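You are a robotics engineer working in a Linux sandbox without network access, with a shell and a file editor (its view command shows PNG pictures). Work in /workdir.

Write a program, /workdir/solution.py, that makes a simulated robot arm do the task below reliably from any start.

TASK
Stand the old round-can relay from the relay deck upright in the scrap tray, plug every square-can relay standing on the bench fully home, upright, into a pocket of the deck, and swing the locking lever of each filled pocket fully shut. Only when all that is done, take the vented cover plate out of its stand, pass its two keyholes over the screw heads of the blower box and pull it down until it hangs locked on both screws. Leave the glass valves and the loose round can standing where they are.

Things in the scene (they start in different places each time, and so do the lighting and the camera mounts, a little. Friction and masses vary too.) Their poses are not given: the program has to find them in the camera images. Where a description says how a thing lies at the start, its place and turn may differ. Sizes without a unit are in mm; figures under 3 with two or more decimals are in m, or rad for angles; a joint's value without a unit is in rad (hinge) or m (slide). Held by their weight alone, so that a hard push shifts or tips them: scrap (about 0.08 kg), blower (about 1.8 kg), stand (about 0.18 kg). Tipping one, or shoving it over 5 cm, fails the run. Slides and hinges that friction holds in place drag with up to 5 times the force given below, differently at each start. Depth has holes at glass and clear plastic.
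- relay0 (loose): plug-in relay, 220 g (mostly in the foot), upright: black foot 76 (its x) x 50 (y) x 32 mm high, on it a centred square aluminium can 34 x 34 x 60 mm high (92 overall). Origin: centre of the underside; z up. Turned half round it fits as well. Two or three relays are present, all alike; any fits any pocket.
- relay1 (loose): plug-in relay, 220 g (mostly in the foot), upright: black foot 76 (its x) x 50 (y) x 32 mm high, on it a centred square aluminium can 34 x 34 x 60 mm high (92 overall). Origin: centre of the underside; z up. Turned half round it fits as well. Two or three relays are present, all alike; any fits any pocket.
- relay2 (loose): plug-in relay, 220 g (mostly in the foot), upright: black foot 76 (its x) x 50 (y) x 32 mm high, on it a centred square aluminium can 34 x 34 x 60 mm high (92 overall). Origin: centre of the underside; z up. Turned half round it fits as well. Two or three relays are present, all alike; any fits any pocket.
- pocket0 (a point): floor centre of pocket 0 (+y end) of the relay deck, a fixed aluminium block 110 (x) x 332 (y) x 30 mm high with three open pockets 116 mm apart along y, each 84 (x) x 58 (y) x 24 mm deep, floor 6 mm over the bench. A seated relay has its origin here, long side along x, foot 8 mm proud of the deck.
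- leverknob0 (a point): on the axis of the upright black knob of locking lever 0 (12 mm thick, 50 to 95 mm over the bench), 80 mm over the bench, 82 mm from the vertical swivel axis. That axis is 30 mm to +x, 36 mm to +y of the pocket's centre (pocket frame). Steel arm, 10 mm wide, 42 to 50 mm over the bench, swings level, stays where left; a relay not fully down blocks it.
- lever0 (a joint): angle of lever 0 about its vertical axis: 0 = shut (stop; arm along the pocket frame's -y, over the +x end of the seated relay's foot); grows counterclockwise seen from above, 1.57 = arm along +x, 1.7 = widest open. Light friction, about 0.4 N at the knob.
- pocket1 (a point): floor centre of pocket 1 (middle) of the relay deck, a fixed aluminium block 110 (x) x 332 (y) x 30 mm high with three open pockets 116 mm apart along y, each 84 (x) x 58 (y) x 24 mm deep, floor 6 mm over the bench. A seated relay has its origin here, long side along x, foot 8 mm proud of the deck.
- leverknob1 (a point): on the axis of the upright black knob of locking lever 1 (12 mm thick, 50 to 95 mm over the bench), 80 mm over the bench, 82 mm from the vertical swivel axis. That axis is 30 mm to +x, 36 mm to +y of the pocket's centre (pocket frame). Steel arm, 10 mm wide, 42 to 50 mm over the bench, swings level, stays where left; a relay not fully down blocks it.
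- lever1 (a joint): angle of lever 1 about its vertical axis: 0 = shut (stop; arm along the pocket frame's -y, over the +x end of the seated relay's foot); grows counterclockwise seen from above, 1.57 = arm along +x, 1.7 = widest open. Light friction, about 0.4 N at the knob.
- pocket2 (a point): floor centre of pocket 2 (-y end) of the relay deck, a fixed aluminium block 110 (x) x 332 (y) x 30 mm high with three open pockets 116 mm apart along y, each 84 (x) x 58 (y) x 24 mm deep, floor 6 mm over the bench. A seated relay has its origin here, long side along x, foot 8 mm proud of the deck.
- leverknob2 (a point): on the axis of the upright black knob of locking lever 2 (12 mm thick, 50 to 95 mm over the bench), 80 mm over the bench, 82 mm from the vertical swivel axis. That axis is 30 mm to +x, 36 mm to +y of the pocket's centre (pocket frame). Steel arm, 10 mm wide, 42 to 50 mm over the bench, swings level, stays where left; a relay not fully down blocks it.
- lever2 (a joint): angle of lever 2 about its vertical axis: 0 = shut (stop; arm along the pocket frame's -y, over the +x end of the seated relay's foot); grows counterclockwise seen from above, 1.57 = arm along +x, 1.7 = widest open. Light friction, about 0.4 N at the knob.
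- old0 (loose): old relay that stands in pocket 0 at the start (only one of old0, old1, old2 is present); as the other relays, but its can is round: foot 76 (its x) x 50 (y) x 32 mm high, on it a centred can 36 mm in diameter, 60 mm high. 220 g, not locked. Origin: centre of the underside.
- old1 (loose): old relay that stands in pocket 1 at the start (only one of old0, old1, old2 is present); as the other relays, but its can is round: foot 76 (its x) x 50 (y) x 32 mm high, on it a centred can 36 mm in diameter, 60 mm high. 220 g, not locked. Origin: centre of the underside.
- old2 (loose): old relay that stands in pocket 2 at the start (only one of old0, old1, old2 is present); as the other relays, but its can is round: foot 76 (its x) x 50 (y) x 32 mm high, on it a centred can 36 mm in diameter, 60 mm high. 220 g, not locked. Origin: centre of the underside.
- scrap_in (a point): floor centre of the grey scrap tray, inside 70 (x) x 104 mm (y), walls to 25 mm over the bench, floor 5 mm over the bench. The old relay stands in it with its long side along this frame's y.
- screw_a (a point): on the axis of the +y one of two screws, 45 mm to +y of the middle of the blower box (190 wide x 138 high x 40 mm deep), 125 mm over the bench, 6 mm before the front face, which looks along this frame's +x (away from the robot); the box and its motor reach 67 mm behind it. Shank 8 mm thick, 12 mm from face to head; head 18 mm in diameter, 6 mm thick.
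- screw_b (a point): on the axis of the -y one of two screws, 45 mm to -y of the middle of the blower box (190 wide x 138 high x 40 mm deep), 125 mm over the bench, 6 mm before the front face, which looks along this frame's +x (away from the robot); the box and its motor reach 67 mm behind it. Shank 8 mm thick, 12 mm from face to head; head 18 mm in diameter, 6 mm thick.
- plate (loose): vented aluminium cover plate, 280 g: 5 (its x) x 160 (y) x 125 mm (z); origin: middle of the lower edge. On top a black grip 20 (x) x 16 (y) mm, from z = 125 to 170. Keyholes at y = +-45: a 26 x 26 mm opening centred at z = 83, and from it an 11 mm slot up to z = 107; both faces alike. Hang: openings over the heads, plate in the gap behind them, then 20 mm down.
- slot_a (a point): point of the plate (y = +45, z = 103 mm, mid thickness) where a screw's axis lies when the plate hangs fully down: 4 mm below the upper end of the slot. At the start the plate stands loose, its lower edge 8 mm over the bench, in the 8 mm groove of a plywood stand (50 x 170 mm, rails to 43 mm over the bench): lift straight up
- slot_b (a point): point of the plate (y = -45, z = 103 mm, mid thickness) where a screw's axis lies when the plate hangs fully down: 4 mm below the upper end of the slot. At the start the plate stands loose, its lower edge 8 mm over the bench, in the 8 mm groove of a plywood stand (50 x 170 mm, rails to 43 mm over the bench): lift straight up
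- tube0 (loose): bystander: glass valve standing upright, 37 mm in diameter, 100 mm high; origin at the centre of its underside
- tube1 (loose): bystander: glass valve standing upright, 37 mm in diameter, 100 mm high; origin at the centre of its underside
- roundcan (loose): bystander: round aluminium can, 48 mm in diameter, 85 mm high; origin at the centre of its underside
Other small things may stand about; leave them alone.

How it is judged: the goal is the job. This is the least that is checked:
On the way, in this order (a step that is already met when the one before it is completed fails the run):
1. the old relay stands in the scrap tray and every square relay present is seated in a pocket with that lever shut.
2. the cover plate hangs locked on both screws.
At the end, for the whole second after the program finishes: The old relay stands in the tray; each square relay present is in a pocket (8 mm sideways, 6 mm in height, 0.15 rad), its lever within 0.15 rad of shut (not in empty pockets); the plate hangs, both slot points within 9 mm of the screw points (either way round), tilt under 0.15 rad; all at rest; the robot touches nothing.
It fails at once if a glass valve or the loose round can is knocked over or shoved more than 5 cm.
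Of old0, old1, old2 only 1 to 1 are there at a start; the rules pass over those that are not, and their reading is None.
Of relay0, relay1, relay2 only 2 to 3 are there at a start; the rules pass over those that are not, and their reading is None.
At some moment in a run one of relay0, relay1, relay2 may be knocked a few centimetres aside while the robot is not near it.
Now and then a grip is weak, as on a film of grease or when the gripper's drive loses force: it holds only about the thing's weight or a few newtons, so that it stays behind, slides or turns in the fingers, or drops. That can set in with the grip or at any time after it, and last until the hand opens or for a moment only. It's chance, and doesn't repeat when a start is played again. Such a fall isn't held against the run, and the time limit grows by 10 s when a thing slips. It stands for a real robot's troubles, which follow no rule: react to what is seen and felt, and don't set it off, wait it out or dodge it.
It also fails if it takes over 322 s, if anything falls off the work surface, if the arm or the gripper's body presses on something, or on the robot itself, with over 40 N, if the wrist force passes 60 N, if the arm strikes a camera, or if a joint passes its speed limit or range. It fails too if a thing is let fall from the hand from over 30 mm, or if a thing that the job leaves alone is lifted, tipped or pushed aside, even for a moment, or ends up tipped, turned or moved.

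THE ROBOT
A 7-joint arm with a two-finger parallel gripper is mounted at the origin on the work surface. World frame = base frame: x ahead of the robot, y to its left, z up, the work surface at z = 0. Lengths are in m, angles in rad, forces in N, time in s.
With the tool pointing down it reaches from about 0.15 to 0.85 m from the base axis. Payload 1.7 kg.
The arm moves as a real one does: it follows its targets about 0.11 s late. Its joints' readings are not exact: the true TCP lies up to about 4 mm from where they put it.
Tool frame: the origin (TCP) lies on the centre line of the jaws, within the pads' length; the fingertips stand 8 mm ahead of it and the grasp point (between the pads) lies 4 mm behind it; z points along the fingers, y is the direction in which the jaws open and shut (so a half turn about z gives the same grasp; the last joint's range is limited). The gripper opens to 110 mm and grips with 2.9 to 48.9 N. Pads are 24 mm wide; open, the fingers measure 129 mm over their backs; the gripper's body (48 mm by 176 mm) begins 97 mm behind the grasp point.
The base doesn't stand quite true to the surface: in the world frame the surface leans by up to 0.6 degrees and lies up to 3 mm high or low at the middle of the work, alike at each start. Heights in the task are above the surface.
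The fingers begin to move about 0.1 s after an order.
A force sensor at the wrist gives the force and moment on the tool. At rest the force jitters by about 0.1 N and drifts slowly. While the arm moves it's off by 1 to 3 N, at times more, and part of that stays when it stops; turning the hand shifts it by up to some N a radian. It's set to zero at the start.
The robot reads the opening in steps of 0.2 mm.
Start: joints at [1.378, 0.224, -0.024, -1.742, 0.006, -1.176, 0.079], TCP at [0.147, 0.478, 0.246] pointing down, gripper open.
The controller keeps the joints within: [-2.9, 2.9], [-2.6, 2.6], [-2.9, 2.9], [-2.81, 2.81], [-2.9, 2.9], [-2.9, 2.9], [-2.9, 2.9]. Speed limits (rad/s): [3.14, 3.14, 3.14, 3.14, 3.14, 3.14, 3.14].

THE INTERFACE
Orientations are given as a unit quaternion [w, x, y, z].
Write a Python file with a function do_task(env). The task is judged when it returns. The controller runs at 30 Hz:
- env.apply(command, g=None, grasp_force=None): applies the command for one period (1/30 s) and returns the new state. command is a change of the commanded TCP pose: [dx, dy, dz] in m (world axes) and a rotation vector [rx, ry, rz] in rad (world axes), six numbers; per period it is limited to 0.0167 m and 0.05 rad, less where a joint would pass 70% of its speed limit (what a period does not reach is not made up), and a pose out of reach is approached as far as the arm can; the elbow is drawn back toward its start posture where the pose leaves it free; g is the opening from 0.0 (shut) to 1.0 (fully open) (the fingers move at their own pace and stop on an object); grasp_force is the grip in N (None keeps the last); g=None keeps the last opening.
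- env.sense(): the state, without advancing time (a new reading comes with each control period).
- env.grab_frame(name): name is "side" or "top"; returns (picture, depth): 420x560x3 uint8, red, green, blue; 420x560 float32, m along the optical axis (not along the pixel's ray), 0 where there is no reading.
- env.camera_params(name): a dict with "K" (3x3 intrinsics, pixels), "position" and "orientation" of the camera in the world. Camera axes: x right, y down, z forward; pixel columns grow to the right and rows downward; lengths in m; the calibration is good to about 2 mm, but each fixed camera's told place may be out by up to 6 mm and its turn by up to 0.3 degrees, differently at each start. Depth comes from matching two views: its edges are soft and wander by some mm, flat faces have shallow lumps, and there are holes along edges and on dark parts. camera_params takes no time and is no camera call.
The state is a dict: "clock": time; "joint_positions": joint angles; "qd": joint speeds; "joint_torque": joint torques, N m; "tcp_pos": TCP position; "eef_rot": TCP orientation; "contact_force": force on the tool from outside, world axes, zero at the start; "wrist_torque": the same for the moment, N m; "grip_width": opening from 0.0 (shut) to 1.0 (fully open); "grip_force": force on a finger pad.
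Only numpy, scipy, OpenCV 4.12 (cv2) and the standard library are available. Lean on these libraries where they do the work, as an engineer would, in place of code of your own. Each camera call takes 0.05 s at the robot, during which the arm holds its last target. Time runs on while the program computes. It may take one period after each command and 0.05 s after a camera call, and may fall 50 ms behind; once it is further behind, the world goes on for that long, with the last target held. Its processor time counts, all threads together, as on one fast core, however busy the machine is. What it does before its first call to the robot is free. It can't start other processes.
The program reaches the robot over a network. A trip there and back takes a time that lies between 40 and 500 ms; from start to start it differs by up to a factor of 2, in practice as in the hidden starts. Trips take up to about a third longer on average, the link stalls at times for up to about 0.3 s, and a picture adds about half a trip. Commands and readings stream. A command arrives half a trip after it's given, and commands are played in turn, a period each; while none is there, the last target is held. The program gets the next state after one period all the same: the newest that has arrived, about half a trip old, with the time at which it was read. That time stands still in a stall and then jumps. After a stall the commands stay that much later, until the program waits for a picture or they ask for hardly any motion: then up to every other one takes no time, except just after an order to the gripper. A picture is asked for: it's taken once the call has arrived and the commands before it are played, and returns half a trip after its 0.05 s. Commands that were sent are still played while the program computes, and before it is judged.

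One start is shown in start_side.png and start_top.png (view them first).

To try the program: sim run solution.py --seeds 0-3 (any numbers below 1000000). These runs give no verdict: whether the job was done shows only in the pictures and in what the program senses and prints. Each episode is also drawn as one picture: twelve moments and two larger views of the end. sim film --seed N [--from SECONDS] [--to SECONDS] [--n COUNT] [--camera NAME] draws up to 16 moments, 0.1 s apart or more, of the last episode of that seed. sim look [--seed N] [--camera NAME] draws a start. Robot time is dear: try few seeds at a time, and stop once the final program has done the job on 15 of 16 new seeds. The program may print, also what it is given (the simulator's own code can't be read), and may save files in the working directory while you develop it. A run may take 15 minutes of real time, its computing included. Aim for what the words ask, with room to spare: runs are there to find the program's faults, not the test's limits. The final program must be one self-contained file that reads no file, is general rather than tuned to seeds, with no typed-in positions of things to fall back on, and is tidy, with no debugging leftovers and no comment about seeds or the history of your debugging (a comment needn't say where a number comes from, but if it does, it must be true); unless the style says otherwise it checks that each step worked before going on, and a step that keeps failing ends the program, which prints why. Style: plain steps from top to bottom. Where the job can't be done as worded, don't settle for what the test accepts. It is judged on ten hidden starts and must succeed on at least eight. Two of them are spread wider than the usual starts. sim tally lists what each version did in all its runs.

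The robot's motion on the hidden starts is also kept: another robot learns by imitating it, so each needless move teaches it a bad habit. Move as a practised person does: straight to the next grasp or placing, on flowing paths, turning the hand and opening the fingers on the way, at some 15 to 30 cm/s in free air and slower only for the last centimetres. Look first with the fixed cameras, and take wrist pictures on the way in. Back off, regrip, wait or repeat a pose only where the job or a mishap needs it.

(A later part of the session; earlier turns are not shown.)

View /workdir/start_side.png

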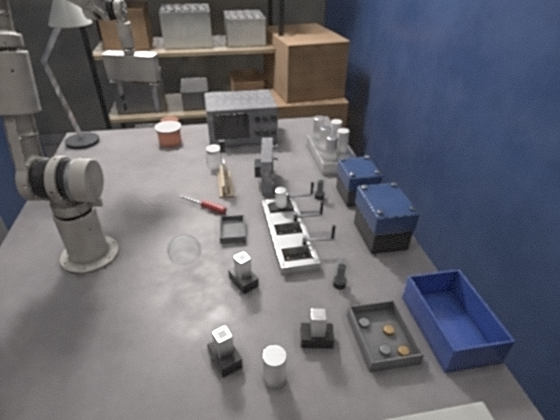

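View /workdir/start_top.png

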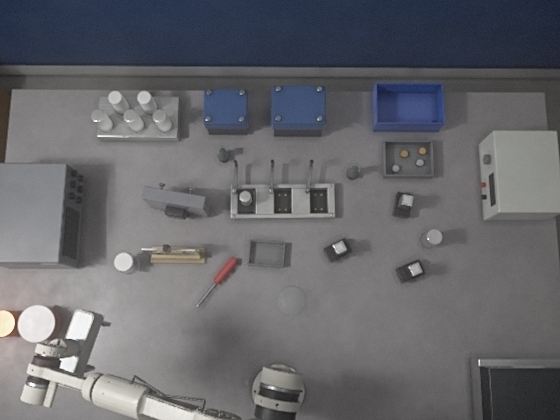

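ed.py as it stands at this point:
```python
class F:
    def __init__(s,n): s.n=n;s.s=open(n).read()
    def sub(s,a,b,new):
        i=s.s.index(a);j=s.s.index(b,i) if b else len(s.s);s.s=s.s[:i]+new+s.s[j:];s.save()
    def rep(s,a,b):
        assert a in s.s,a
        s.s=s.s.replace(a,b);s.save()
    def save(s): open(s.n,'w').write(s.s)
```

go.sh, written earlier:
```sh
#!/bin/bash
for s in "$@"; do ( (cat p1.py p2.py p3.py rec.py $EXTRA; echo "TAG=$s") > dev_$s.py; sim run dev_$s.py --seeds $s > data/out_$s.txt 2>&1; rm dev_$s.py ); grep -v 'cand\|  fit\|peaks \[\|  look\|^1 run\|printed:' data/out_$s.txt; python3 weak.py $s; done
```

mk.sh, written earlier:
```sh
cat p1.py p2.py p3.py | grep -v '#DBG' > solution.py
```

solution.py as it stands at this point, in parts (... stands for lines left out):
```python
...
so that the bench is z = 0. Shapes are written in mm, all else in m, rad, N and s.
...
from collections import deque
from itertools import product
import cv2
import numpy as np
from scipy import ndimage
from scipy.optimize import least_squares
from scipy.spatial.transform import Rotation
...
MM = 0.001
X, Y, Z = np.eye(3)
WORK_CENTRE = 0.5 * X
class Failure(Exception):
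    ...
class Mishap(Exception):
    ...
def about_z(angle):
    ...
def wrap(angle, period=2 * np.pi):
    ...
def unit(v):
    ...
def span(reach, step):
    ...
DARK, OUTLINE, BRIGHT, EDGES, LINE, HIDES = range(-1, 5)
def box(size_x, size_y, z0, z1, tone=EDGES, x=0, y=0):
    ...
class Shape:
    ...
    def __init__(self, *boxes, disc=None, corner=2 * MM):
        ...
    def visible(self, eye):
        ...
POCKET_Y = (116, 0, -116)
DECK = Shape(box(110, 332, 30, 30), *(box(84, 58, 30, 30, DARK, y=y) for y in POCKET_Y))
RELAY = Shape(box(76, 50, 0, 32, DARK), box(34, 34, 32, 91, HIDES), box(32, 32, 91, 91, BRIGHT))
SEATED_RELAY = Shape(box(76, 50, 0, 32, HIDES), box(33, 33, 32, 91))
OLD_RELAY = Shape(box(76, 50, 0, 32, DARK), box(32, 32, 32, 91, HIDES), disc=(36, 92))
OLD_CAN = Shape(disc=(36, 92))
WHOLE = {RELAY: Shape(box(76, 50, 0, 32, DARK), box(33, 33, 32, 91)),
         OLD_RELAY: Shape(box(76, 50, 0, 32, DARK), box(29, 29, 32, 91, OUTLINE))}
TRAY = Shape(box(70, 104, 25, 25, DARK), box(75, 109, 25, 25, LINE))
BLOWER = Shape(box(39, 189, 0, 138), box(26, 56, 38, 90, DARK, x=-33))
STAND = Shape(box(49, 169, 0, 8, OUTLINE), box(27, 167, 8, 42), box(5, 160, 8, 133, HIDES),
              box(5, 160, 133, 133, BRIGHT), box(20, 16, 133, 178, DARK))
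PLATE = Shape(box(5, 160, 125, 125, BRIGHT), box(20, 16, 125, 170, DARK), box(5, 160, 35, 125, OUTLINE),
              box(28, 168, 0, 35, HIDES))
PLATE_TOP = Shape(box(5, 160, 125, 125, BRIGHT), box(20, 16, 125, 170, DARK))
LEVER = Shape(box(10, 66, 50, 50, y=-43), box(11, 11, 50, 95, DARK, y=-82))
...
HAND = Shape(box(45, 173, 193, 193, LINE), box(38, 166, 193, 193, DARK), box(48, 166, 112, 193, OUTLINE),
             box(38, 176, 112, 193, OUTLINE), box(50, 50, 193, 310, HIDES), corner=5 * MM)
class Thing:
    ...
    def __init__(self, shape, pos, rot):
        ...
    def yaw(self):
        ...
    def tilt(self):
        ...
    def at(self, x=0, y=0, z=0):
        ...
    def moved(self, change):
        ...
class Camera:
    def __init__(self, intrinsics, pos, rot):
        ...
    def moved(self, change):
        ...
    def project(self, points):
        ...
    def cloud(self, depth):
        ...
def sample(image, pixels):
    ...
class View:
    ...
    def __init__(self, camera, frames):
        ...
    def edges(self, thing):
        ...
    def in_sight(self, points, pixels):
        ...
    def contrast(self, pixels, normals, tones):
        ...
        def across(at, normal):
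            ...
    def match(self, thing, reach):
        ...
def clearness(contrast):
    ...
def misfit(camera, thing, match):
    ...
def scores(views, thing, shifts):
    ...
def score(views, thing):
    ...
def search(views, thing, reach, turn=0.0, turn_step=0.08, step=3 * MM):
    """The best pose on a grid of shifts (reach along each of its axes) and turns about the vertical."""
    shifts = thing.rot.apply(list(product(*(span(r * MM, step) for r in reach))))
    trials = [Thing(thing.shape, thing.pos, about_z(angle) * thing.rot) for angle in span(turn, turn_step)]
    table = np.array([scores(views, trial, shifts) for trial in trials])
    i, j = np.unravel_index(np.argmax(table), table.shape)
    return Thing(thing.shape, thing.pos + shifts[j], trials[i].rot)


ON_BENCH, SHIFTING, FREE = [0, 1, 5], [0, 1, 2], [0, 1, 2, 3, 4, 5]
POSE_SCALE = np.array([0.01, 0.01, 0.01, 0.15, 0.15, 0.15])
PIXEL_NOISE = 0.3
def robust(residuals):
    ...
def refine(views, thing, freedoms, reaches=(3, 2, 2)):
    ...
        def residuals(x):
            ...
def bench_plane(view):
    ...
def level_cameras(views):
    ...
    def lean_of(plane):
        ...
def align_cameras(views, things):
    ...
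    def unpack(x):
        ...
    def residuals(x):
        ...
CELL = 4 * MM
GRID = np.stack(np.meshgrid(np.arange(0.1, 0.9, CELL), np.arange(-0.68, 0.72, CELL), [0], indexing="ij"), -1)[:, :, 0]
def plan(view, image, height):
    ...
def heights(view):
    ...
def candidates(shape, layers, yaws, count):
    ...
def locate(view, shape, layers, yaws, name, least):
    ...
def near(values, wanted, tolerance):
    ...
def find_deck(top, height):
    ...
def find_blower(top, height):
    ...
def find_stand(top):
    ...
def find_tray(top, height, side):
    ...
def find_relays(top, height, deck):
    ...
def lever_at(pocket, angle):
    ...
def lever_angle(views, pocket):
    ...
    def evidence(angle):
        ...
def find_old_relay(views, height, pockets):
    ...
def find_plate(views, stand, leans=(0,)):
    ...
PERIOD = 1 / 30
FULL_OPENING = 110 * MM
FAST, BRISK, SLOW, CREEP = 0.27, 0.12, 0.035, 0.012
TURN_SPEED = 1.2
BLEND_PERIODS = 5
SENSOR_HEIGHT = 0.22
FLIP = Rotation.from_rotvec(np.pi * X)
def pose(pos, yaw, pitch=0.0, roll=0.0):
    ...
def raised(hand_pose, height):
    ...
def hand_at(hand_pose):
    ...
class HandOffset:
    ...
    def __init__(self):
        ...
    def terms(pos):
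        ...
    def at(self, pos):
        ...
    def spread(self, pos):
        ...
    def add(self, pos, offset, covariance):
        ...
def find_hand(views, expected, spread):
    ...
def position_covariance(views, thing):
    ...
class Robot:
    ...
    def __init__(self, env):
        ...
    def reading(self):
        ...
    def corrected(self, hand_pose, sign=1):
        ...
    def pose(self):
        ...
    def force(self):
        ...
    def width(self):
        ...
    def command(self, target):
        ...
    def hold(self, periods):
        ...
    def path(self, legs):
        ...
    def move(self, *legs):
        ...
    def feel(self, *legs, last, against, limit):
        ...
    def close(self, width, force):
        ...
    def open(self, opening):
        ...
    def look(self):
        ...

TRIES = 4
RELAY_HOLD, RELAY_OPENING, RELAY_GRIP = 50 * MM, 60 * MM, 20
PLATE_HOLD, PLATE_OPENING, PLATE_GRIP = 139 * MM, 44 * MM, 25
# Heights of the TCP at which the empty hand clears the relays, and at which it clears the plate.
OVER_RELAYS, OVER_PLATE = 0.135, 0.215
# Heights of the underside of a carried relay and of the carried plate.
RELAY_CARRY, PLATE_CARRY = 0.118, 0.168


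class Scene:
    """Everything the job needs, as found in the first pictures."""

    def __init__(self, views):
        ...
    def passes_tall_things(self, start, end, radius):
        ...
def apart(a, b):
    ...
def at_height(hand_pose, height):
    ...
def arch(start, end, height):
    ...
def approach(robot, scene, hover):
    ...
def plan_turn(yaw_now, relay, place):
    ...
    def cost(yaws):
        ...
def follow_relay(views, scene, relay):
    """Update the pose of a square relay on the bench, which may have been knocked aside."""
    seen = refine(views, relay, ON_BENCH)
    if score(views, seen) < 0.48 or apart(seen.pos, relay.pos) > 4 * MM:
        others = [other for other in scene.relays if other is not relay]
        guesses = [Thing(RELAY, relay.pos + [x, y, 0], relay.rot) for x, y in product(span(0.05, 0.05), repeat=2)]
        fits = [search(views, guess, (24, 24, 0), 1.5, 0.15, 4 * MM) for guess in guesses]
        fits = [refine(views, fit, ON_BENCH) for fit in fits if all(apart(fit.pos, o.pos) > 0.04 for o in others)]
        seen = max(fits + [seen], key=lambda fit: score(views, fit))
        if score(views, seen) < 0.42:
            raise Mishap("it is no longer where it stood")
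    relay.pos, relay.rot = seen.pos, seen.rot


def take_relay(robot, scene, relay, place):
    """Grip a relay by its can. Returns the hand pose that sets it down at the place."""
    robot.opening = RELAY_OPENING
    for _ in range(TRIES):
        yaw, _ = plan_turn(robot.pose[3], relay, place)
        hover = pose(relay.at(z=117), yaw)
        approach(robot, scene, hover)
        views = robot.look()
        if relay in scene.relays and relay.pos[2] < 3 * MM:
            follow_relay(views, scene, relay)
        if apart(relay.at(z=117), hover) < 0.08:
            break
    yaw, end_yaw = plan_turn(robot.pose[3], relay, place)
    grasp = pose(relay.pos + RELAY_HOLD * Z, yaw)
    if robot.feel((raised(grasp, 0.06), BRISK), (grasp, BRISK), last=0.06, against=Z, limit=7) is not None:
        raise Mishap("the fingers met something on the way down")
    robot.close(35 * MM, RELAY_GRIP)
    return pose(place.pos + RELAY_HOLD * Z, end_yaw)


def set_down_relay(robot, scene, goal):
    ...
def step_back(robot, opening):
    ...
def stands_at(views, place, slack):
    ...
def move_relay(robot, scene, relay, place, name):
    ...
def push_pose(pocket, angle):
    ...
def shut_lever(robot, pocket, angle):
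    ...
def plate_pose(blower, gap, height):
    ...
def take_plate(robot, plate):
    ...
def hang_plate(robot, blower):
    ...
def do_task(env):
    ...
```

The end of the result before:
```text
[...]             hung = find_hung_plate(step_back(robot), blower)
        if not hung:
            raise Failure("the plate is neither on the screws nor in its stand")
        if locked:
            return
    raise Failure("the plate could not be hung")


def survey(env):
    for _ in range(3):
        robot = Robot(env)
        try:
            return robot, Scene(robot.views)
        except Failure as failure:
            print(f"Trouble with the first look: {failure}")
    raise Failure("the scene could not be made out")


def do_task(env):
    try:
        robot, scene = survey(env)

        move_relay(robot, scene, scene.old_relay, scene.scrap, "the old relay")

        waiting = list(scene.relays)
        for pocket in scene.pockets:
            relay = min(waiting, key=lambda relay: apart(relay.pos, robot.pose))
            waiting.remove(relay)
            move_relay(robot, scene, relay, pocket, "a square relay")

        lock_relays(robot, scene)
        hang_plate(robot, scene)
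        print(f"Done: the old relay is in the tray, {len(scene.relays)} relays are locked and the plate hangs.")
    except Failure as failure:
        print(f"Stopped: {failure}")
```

```bash
cd /workdir; export OMP_NUM_THREADS=1; python3 - <<'E'
from ed import F
f=F('p3.py')
f.rep("    carry = goal[2] + (0.2 if scene.passes_tall_things(start, goal, 0.05) else RELAY_CARRY)\n","    carry = max(goal[2] + (0.2 if scene.passes_tall_things(start, goal, 0.05) else RELAY_CARRY), start[2] + 0.07)\n")
f.rep("arch(start, aside, max(carry, start[2] + 0.07))","arch(start, aside, carry)")
f.rep("robot.feel((raised(touching, 0.02), SLOW), (raised(touching, -0.005), CREEP), last=0.05, against=Z, limit=4)","touch(robot, touching)")
f.rep("    robot.move((at_height(touching, OVER_RELAYS + 0.01), BRISK))\n","")
f.rep("""robot.feel((raised(touching, 0.06), BRISK), (raised(touching, 0.02), SLOW), (raised(touching, -0.005), CREEP),
                         last=0.06, against=Z, limit=3)""","touch(robot, touching)")
f.rep("def lid_is_low",'''def touch(robot, expected):
    """Lower the fingertips onto a surface. Returns the hand's pose at the contact, or None."""
    return robot.feel((raised(expected, 0.045), BRISK), (raised(expected, 0.02), SLOW),
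                      (raised(expected, -0.005), CREEP), last=0.05, against=Z, limit=3.5)


def lid_is_low''')
f.rep("PLATE_CARRY + hold), (holding(29, 42), 0.2))","PLATE_CARRY + hold),\n               (holding(29, 42), 0.2))")
f.rep("0.118, 0.168","0.118, 0.173")
f.rep("sideways = -4 if sideways > 0 else 4","sideways = {0: 4, 4: -4, -4: 0}[sideways]")
f.rep("""        # The shanks have met the corners of the slots, which push the plate toward the slots' middle.
        push = tip_force(robot.contact_wrench()) @ along
        entered = entered + pose(2 * MM * np.sign(push) * along, 0)
""","""        # Stopped at once, the plate is still on the heads. Stopped later, it is on the corners of its slots,
        # which push it the way it has to go.
        on_heads = contact[2] > entered[2] - 6.5 * MM
        way = -outward if on_heads else np.sign(tip_force(robot.contact_wrench()) @ along) * along
        entered = entered + pose(2 * MM * way, 0)
""")
f.rep("    along = blower.rot.apply(Y)\n","    outward, along = blower.rot.apply([X, Y])\n")
f.rep("""    plate, blower, hung, locked = scene.plate, scene.blower, None, False
""","    plate, blower, hung = scene.plate, scene.blower, None\n")
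f.rep("""            print(f"Trouble with the plate: {mishap}")
""","""            print(f"Trouble with the plate: {mishap}")
            locked = False
""")
f.rep('''    """Sweep each knob of (pocket, angle) to its stop. From +y to -y, each sweep ends beside the next knob."""
    robot.next_opening = 4 * MM
''','''    """Sweep the knob of each (pocket, angle) to its stop. Returns the pockets where the stop was not felt.

    Taken from +y to -y, each sweep ends beside the next knob, so the hand can stay low.
    """
    robot.next_opening, doubtful = 4 * MM, []
''')
f.rep('''where it should be")
''','''where it should be")
            doubtful.append(pocket)
    return doubtful
''')
f.rep("        shut_levers(robot, levers)\n","        doubtful = shut_levers(robot, levers)\n")
f.rep("for pocket in scene.pockets if (angle := lever_angle(views, pocket)) > 0.1]","for pocket in doubtful if (angle := lever_angle(views, pocket)) > 0.06]")
f.rep('''where it stood")
''','''where it stood")
        if apart(seen.pos, relay.pos) > 0.01:
            print(f"A square relay has moved by {apart(seen.pos, relay.pos) / MM:.0f} mm")
''')
F('p1.py').rep("The best pose on a grid of shifts (reach along each of its axes) and turns about the vertical.","The best pose on a grid of shifts (reach in mm along each of its axes) and turns about the vertical.")
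E
sh mk.sh; awk 'length>120' solution.py
```

```text
        strength = np.where((tones == OUTLINE) | (tones == EDGES), np.hypot(grey, warmth), -tones.astype(np.float32) * grey)
Traceback (most recent call last):
  File "<stdin>", line 19, in <module>
  File "/workdir/ed.py", line 6, in rep
    assert a in s.s,a
           ^^^^^^^^
AssertionError:         # The shanks have met the corners of the slots, which push the plate toward the slots' middle.
        push = tip_force(robot.contact_wrench()) @ along
        entered = entered + pose(2 * MM * np.sign(push) * along, 0)
```

```bash
cd /workdir; export OMP_NUM_THREADS=1; python3 - <<'E'
from ed import F
f=F('p3.py')
f.sub("        # The shanks have met","    return False\n\n\ndef make_sure","""        # Stopped at once, the plate is still on the heads. Stopped later, it is on the corners of its slots,
        # which push it the way it has to go.
        on_heads = contact[2] > entered[2] - 6.5 * MM
        way = -outward if on_heads else np.sign(tip_force(robot.contact_wrench()) @ along) * along
        entered = entered + pose(2 * MM * way, 0)
""")
f.rep("    along = blower.rot.apply(Y)\n","    outward, along = blower.rot.apply([X, Y])\n")
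f.rep("""    plate, blower, hung, locked = scene.plate, scene.blower, None, False
""","    plate, blower, hung = scene.plate, scene.blower, None\n")
f.rep("""            print(f"Trouble with the plate: {mishap}")
""","""            print(f"Trouble with the plate: {mishap}")
            locked = False
""")
f.rep('''    """Sweep each knob of (pocket, angle) to its stop. From +y to -y, each sweep ends beside the next knob."""
    robot.next_opening = 4 * MM
''','''    """Sweep the knob of each (pocket, angle) to its stop. Returns the pockets where the stop was not felt.

    Taken from +y to -y, each sweep ends beside the next knob, so the hand can stay low.
    """
    robot.next_opening, doubtful = 4 * MM, []
''')
f.rep('''where it should be")
''','''where it should be")
            doubtful.append(pocket)
    return doubtful
''')
f.rep("        shut_levers(robot, levers)\n","        doubtful = shut_levers(robot, levers)\n")
f.rep("for pocket in scene.pockets if (angle := lever_angle(views, pocket)) > 0.1]","for pocket in doubtful if (angle := lever_angle(views, pocket)) > 0.06]")
f.rep('''where it stood")
''','''where it stood")
        if apart(seen.pos, relay.pos) > 0.01:
            print(f"A square relay has moved by {apart(seen.pos, relay.pos) / MM:.0f} mm")
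''')
f.rep("        goal = goal + pose(nudge, 0)\n","        print(\"The relay's foot caught a rim\")\n        goal = goal + pose(nudge, 0)\n")
f=F('p1.py')
f.rep("(reach along each","(reach in mm along each")
f.rep("        strength = np.where((tones == OUTLINE) | (tones == EDGES), np.hypot","        unsigned = (tones == OUTLINE) | (tones == EDGES)\n        strength = np.where(unsigned, np.hypot")
E
cat > aim2.py <<'E'
_pd=pull_plate_down
_p=iter([1]+[0]*9)
def pull_plate_down(robot,blower,e):
    if next(_p): _pd(robot,blower,e+pose(blower.rot.apply(Y*.0045),0)); return False
    return _pd(robot,blower,e)
_m={'n':0,'t':None,'g':1}
def MISHAP(s,g,f):
    if g==0 and _m['g']>0: _m['n']+=1;_m['t']=s['clock']
    _m['g']=g
    if g==0 and _m['n']==2 and 1.5<s['clock']-_m['t']<1.8: return .36,f
    return g,f
E
sh mk.sh; EXTRA=aim2.py ./go.sh 9 7 | cut -c1-170
```

```text
seed 9: ran (61.78 s, 6.33 s of it while the program computed)
  peaks (forces smoothed over 0.04 s; joint_speed as a share of its limit): {'wrist_N': 36.69, 'joint_speed': 0.55}
        contact [0.334 0.212 0.077] 10.8417
        follow 0.69 [-0.022  0.523  0.   ] -0.025
    Trouble with a square relay: it slipped out of the fingers
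        MISHAP 16.975 [ 0.494 -0.065  0.175 -0.383 -0.001  0.   ]
        again 0.06 [ 8.97  -3.785  0.   ]
        FALLEN 215 0.72 [ 0.478 -0.099  0.024] [-0.128  0.991  0.047] [0.248 0.968 0.047]
    Trouble with a square relay: the fingers met something on the way down
        MISHAP 26.2917 [ 0.496 -0.023  0.041  1.192  0.754 -0.178]
        again 0.64 [-1.367  0.182  0.728]
        FALLEN 219 0.72 [ 0.475 -0.098  0.024] [0.1   0.994 0.046] [0.221 0.974 0.046]
    Trouble with a square relay: the fingers met something on the way down
        MISHAP 35.6083 [ 0.497 -0.014  0.049  1.447  0.757  0.136]
        again 0.66 [ 0.002  0.008 -0.186]
        FALLEN 227 0.72 [ 0.478 -0.099  0.024] [-0.134  0.99   0.044] [0.249 0.967 0.044]
    Trouble with a square relay: the fingers met something on the way down
        MISHAP 45.5583 [ 0.496 -0.022  0.041  1.185  0.754 -0.185]
        again 0.64 [-1.344  0.155  1.227]
        FALLEN 223 0.72 [ 0.476 -0.098  0.023] [0.097 0.994 0.051] [0.219 0.974 0.051]
    Trouble with a square relay: the fingers met something on the way down
        MISHAP 55.0667 [ 0.497 -0.014  0.05   1.446  0.755  0.132]
        again 0.65 [ 0.102 -0.032  0.172]
        FALLEN 220 0.71 [ 0.473 -0.099  0.025] [-0.022  0.998  0.056] [0.295 0.954 0.056]
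    Stopped: a square relay could not be put in its place
seed 9 drawn, picture: /workdir/pics/film_75_9.png
seed 7: ran (77.45 s, 3.07 s of it while the program computed)
  peaks (forces smoothed over 0.04 s; joint_speed as a share of its limit): {'wrist_N': 19.39, 'joint_speed': 0.59}
        contact [0.017 0.28  1.114] 11.275
        follow 0.56 [0.016 1.323 0.   ] 0.022
    Trouble with a square relay: it slipped out of the fingers
        MISHAP 17.7 [ 0.455 -0.072  0.176  0.037 -0.005 -0.001]
        stands 0.26 [-4.805 -0.782  2.347]
        again 0.07 [8.383 6.097 0.   ]
        FALLEN 217 0.72 [ 0.376 -0.139  0.002] [-0.012  0.006  1.   ] [ 0.004 -0.013  1.   ]
        follow 0.61 [-0.018 -1.9   -0.025] -0.086
        contact [0.253 0.024 1.842] 29.2
        follow 0.54 [-0.31 -0.38  0.  ] -0.028
        contact [-0.006  0.074  1.079] 37.2
        follow 0.09 [-1.304  3.263  0.   ] -0.065
        KNOCKED [(0.36, array([-54., -20.,   0.])), (0.56, array([-50., -25.,   0.]))]
    A square relay has moved by 56 mm
        contact [-0.16   0.431 -0.459] 46.3
        lever 1.36 [-1.612 -0.21   0.45 ] 50.9083
        lever 1.52 [-2.11  -0.02   0.555] 54.3333
        lever 1.16 [-2.191 -0.478  0.418] 57.3083
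        stands 0.75 [ 2.886  2.651 -1.042]
        stands 0.7 [1.213 1.722 1.787]
        stands 0.79 [-0.343  1.657  1.516]
        stands 0.69 [1.9   1.807 0.781]
        in 5 67.0083
        down [  0.51    0.141 -10.445] 67.9417
        down [  0.254  -0.122 -21.368] 69.975
        hung 0.54 [-0.397  2.     4.029] [0.277 1.394 0.   ]
        edge 1.4147646344058462
        hung 0.55 [-1.111 -0.     4.233] [0.509 1.573 0.   ]
    Done: the old relay is in the tray, 3 relays are locked and the plate hangs.
seed 7 drawn, picture: /workdir/pics/film_76_7.png
```

```bash
cd /workdir; python3 - <<'E'
from ed import F
F('p3.py').rep("    robot.opening = RELAY_OPENING\n","    robot.opening = RELAY_OPENING if relay.tilt < 0.6 else LYING_OPENING\n")
F('p3.py').rep("RELAY_HOLD, RELAY_OPENING, RELAY_GRIP = 50 * MM, 60 * MM, 16","# A hold is the height of the TCP over the held thing's underside.\nRELAY_HOLD, RELAY_OPENING, LYING_OPENING, RELAY_GRIP = 50 * MM, 60 * MM, 47 * MM, 16")
E
sh mk.sh; awk 'length>120' solution.py; sim run solution.py --seeds 100-107 | grep -v 'printed:'
```

```text
seed 100: ran (59.78 s, 1.79 s of it while the program computed)
  peaks (forces smoothed over 0.04 s; joint_speed as a share of its limit): {'wrist_N': 20.4, 'joint_speed': 0.37}
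    A square relay has moved by 35 mm
    Done: the old relay is in the tray, 3 relays are locked and the plate hangs.
seed 101: ran (52.78 s, 1.46 s of it while the program computed)
  peaks (forces smoothed over 0.04 s; joint_speed as a share of its limit): {'wrist_N': 14.16, 'joint_speed': 0.56}
    Trouble with the old relay: it slipped out of the fingers
    Done: the old relay is in the tray, 2 relays are locked and the plate hangs.
seed 102: ran (56.19 s, 2.62 s of it while the program computed)
  peaks (forces smoothed over 0.04 s; joint_speed as a share of its limit): {'wrist_N': 13.57, 'joint_speed': 0.5}
    Trouble with a square relay: it is no longer where it stood
    Done: the old relay is in the tray, 2 relays are locked and the plate hangs.
seed 103: stopped at 46.89 s: the force at the wrist passed 60 N (46.89 s, 1.8 s of it while the program computed)
  peaks (forces smoothed over 0.04 s; joint_speed as a share of its limit): {'wrist_N': 60.72, 'joint_speed': 0.45}
    Trouble with the old relay: it was not felt to reach the floor
    A square relay has moved by 43 mm
    Trouble with a lever: its stop was not felt where it should be
    Trouble with a lever: its stop was not felt where it should be
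seed 104: ran (53.74 s, 2.26 s of it while the program computed)
  peaks (forces smoothed over 0.04 s; joint_speed as a share of its limit): {'wrist_N': 21.25, 'joint_speed': 0.49}
    Trouble with a square relay: it is no longer where it stood
    Trouble with a square relay: it is no longer where it stood
    Done: the old relay is in the tray, 2 relays are locked and the plate hangs.
seed 105: ran (52.36 s, 1.45 s of it while the program computed)
  peaks (forces smoothed over 0.04 s; joint_speed as a share of its limit): {'wrist_N': 21.6, 'joint_speed': 0.45}
    Done: the old relay is in the tray, 2 relays are locked and the plate hangs.
seed 106: ran (58.09 s, 1.48 s of it while the program computed)
  peaks (forces smoothed over 0.04 s; joint_speed as a share of its limit): {'wrist_N': 14.64, 'joint_speed': 0.49}
    Done: the old relay is in the tray, 3 relays are locked and the plate hangs.
seed 107: ran (68.27 s, 1.42 s of it while the program computed)
  peaks (forces smoothed over 0.04 s; joint_speed as a share of its limit): {'wrist_N': 23.84, 'joint_speed': 0.37}
    Trouble with a square relay: it slipped out of the fingers
    Trouble with a square relay: it slipped out of the fingers
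    Done: the old relay is in the tray, 3 relays are locked and the plate hangs.
seed 100 drawn, picture: /workdir/pics/film_84_100.png
seed 101 drawn, picture: /workdir/pics/film_84_101.png
seed 102 drawn, picture: /workdir/pics/film_84_102.png
seed 103 drawn, picture: /workdir/pics/film_84_103.png
seed 104 drawn, picture: /workdir/pics/film_84_104.png
seed 105 drawn, picture: /workdir/pics/film_84_105.png
seed 106 drawn, picture: /workdir/pics/film_84_106.png
seed 107 drawn, picture: /workdir/pics/film_84_107.png
8 run
```

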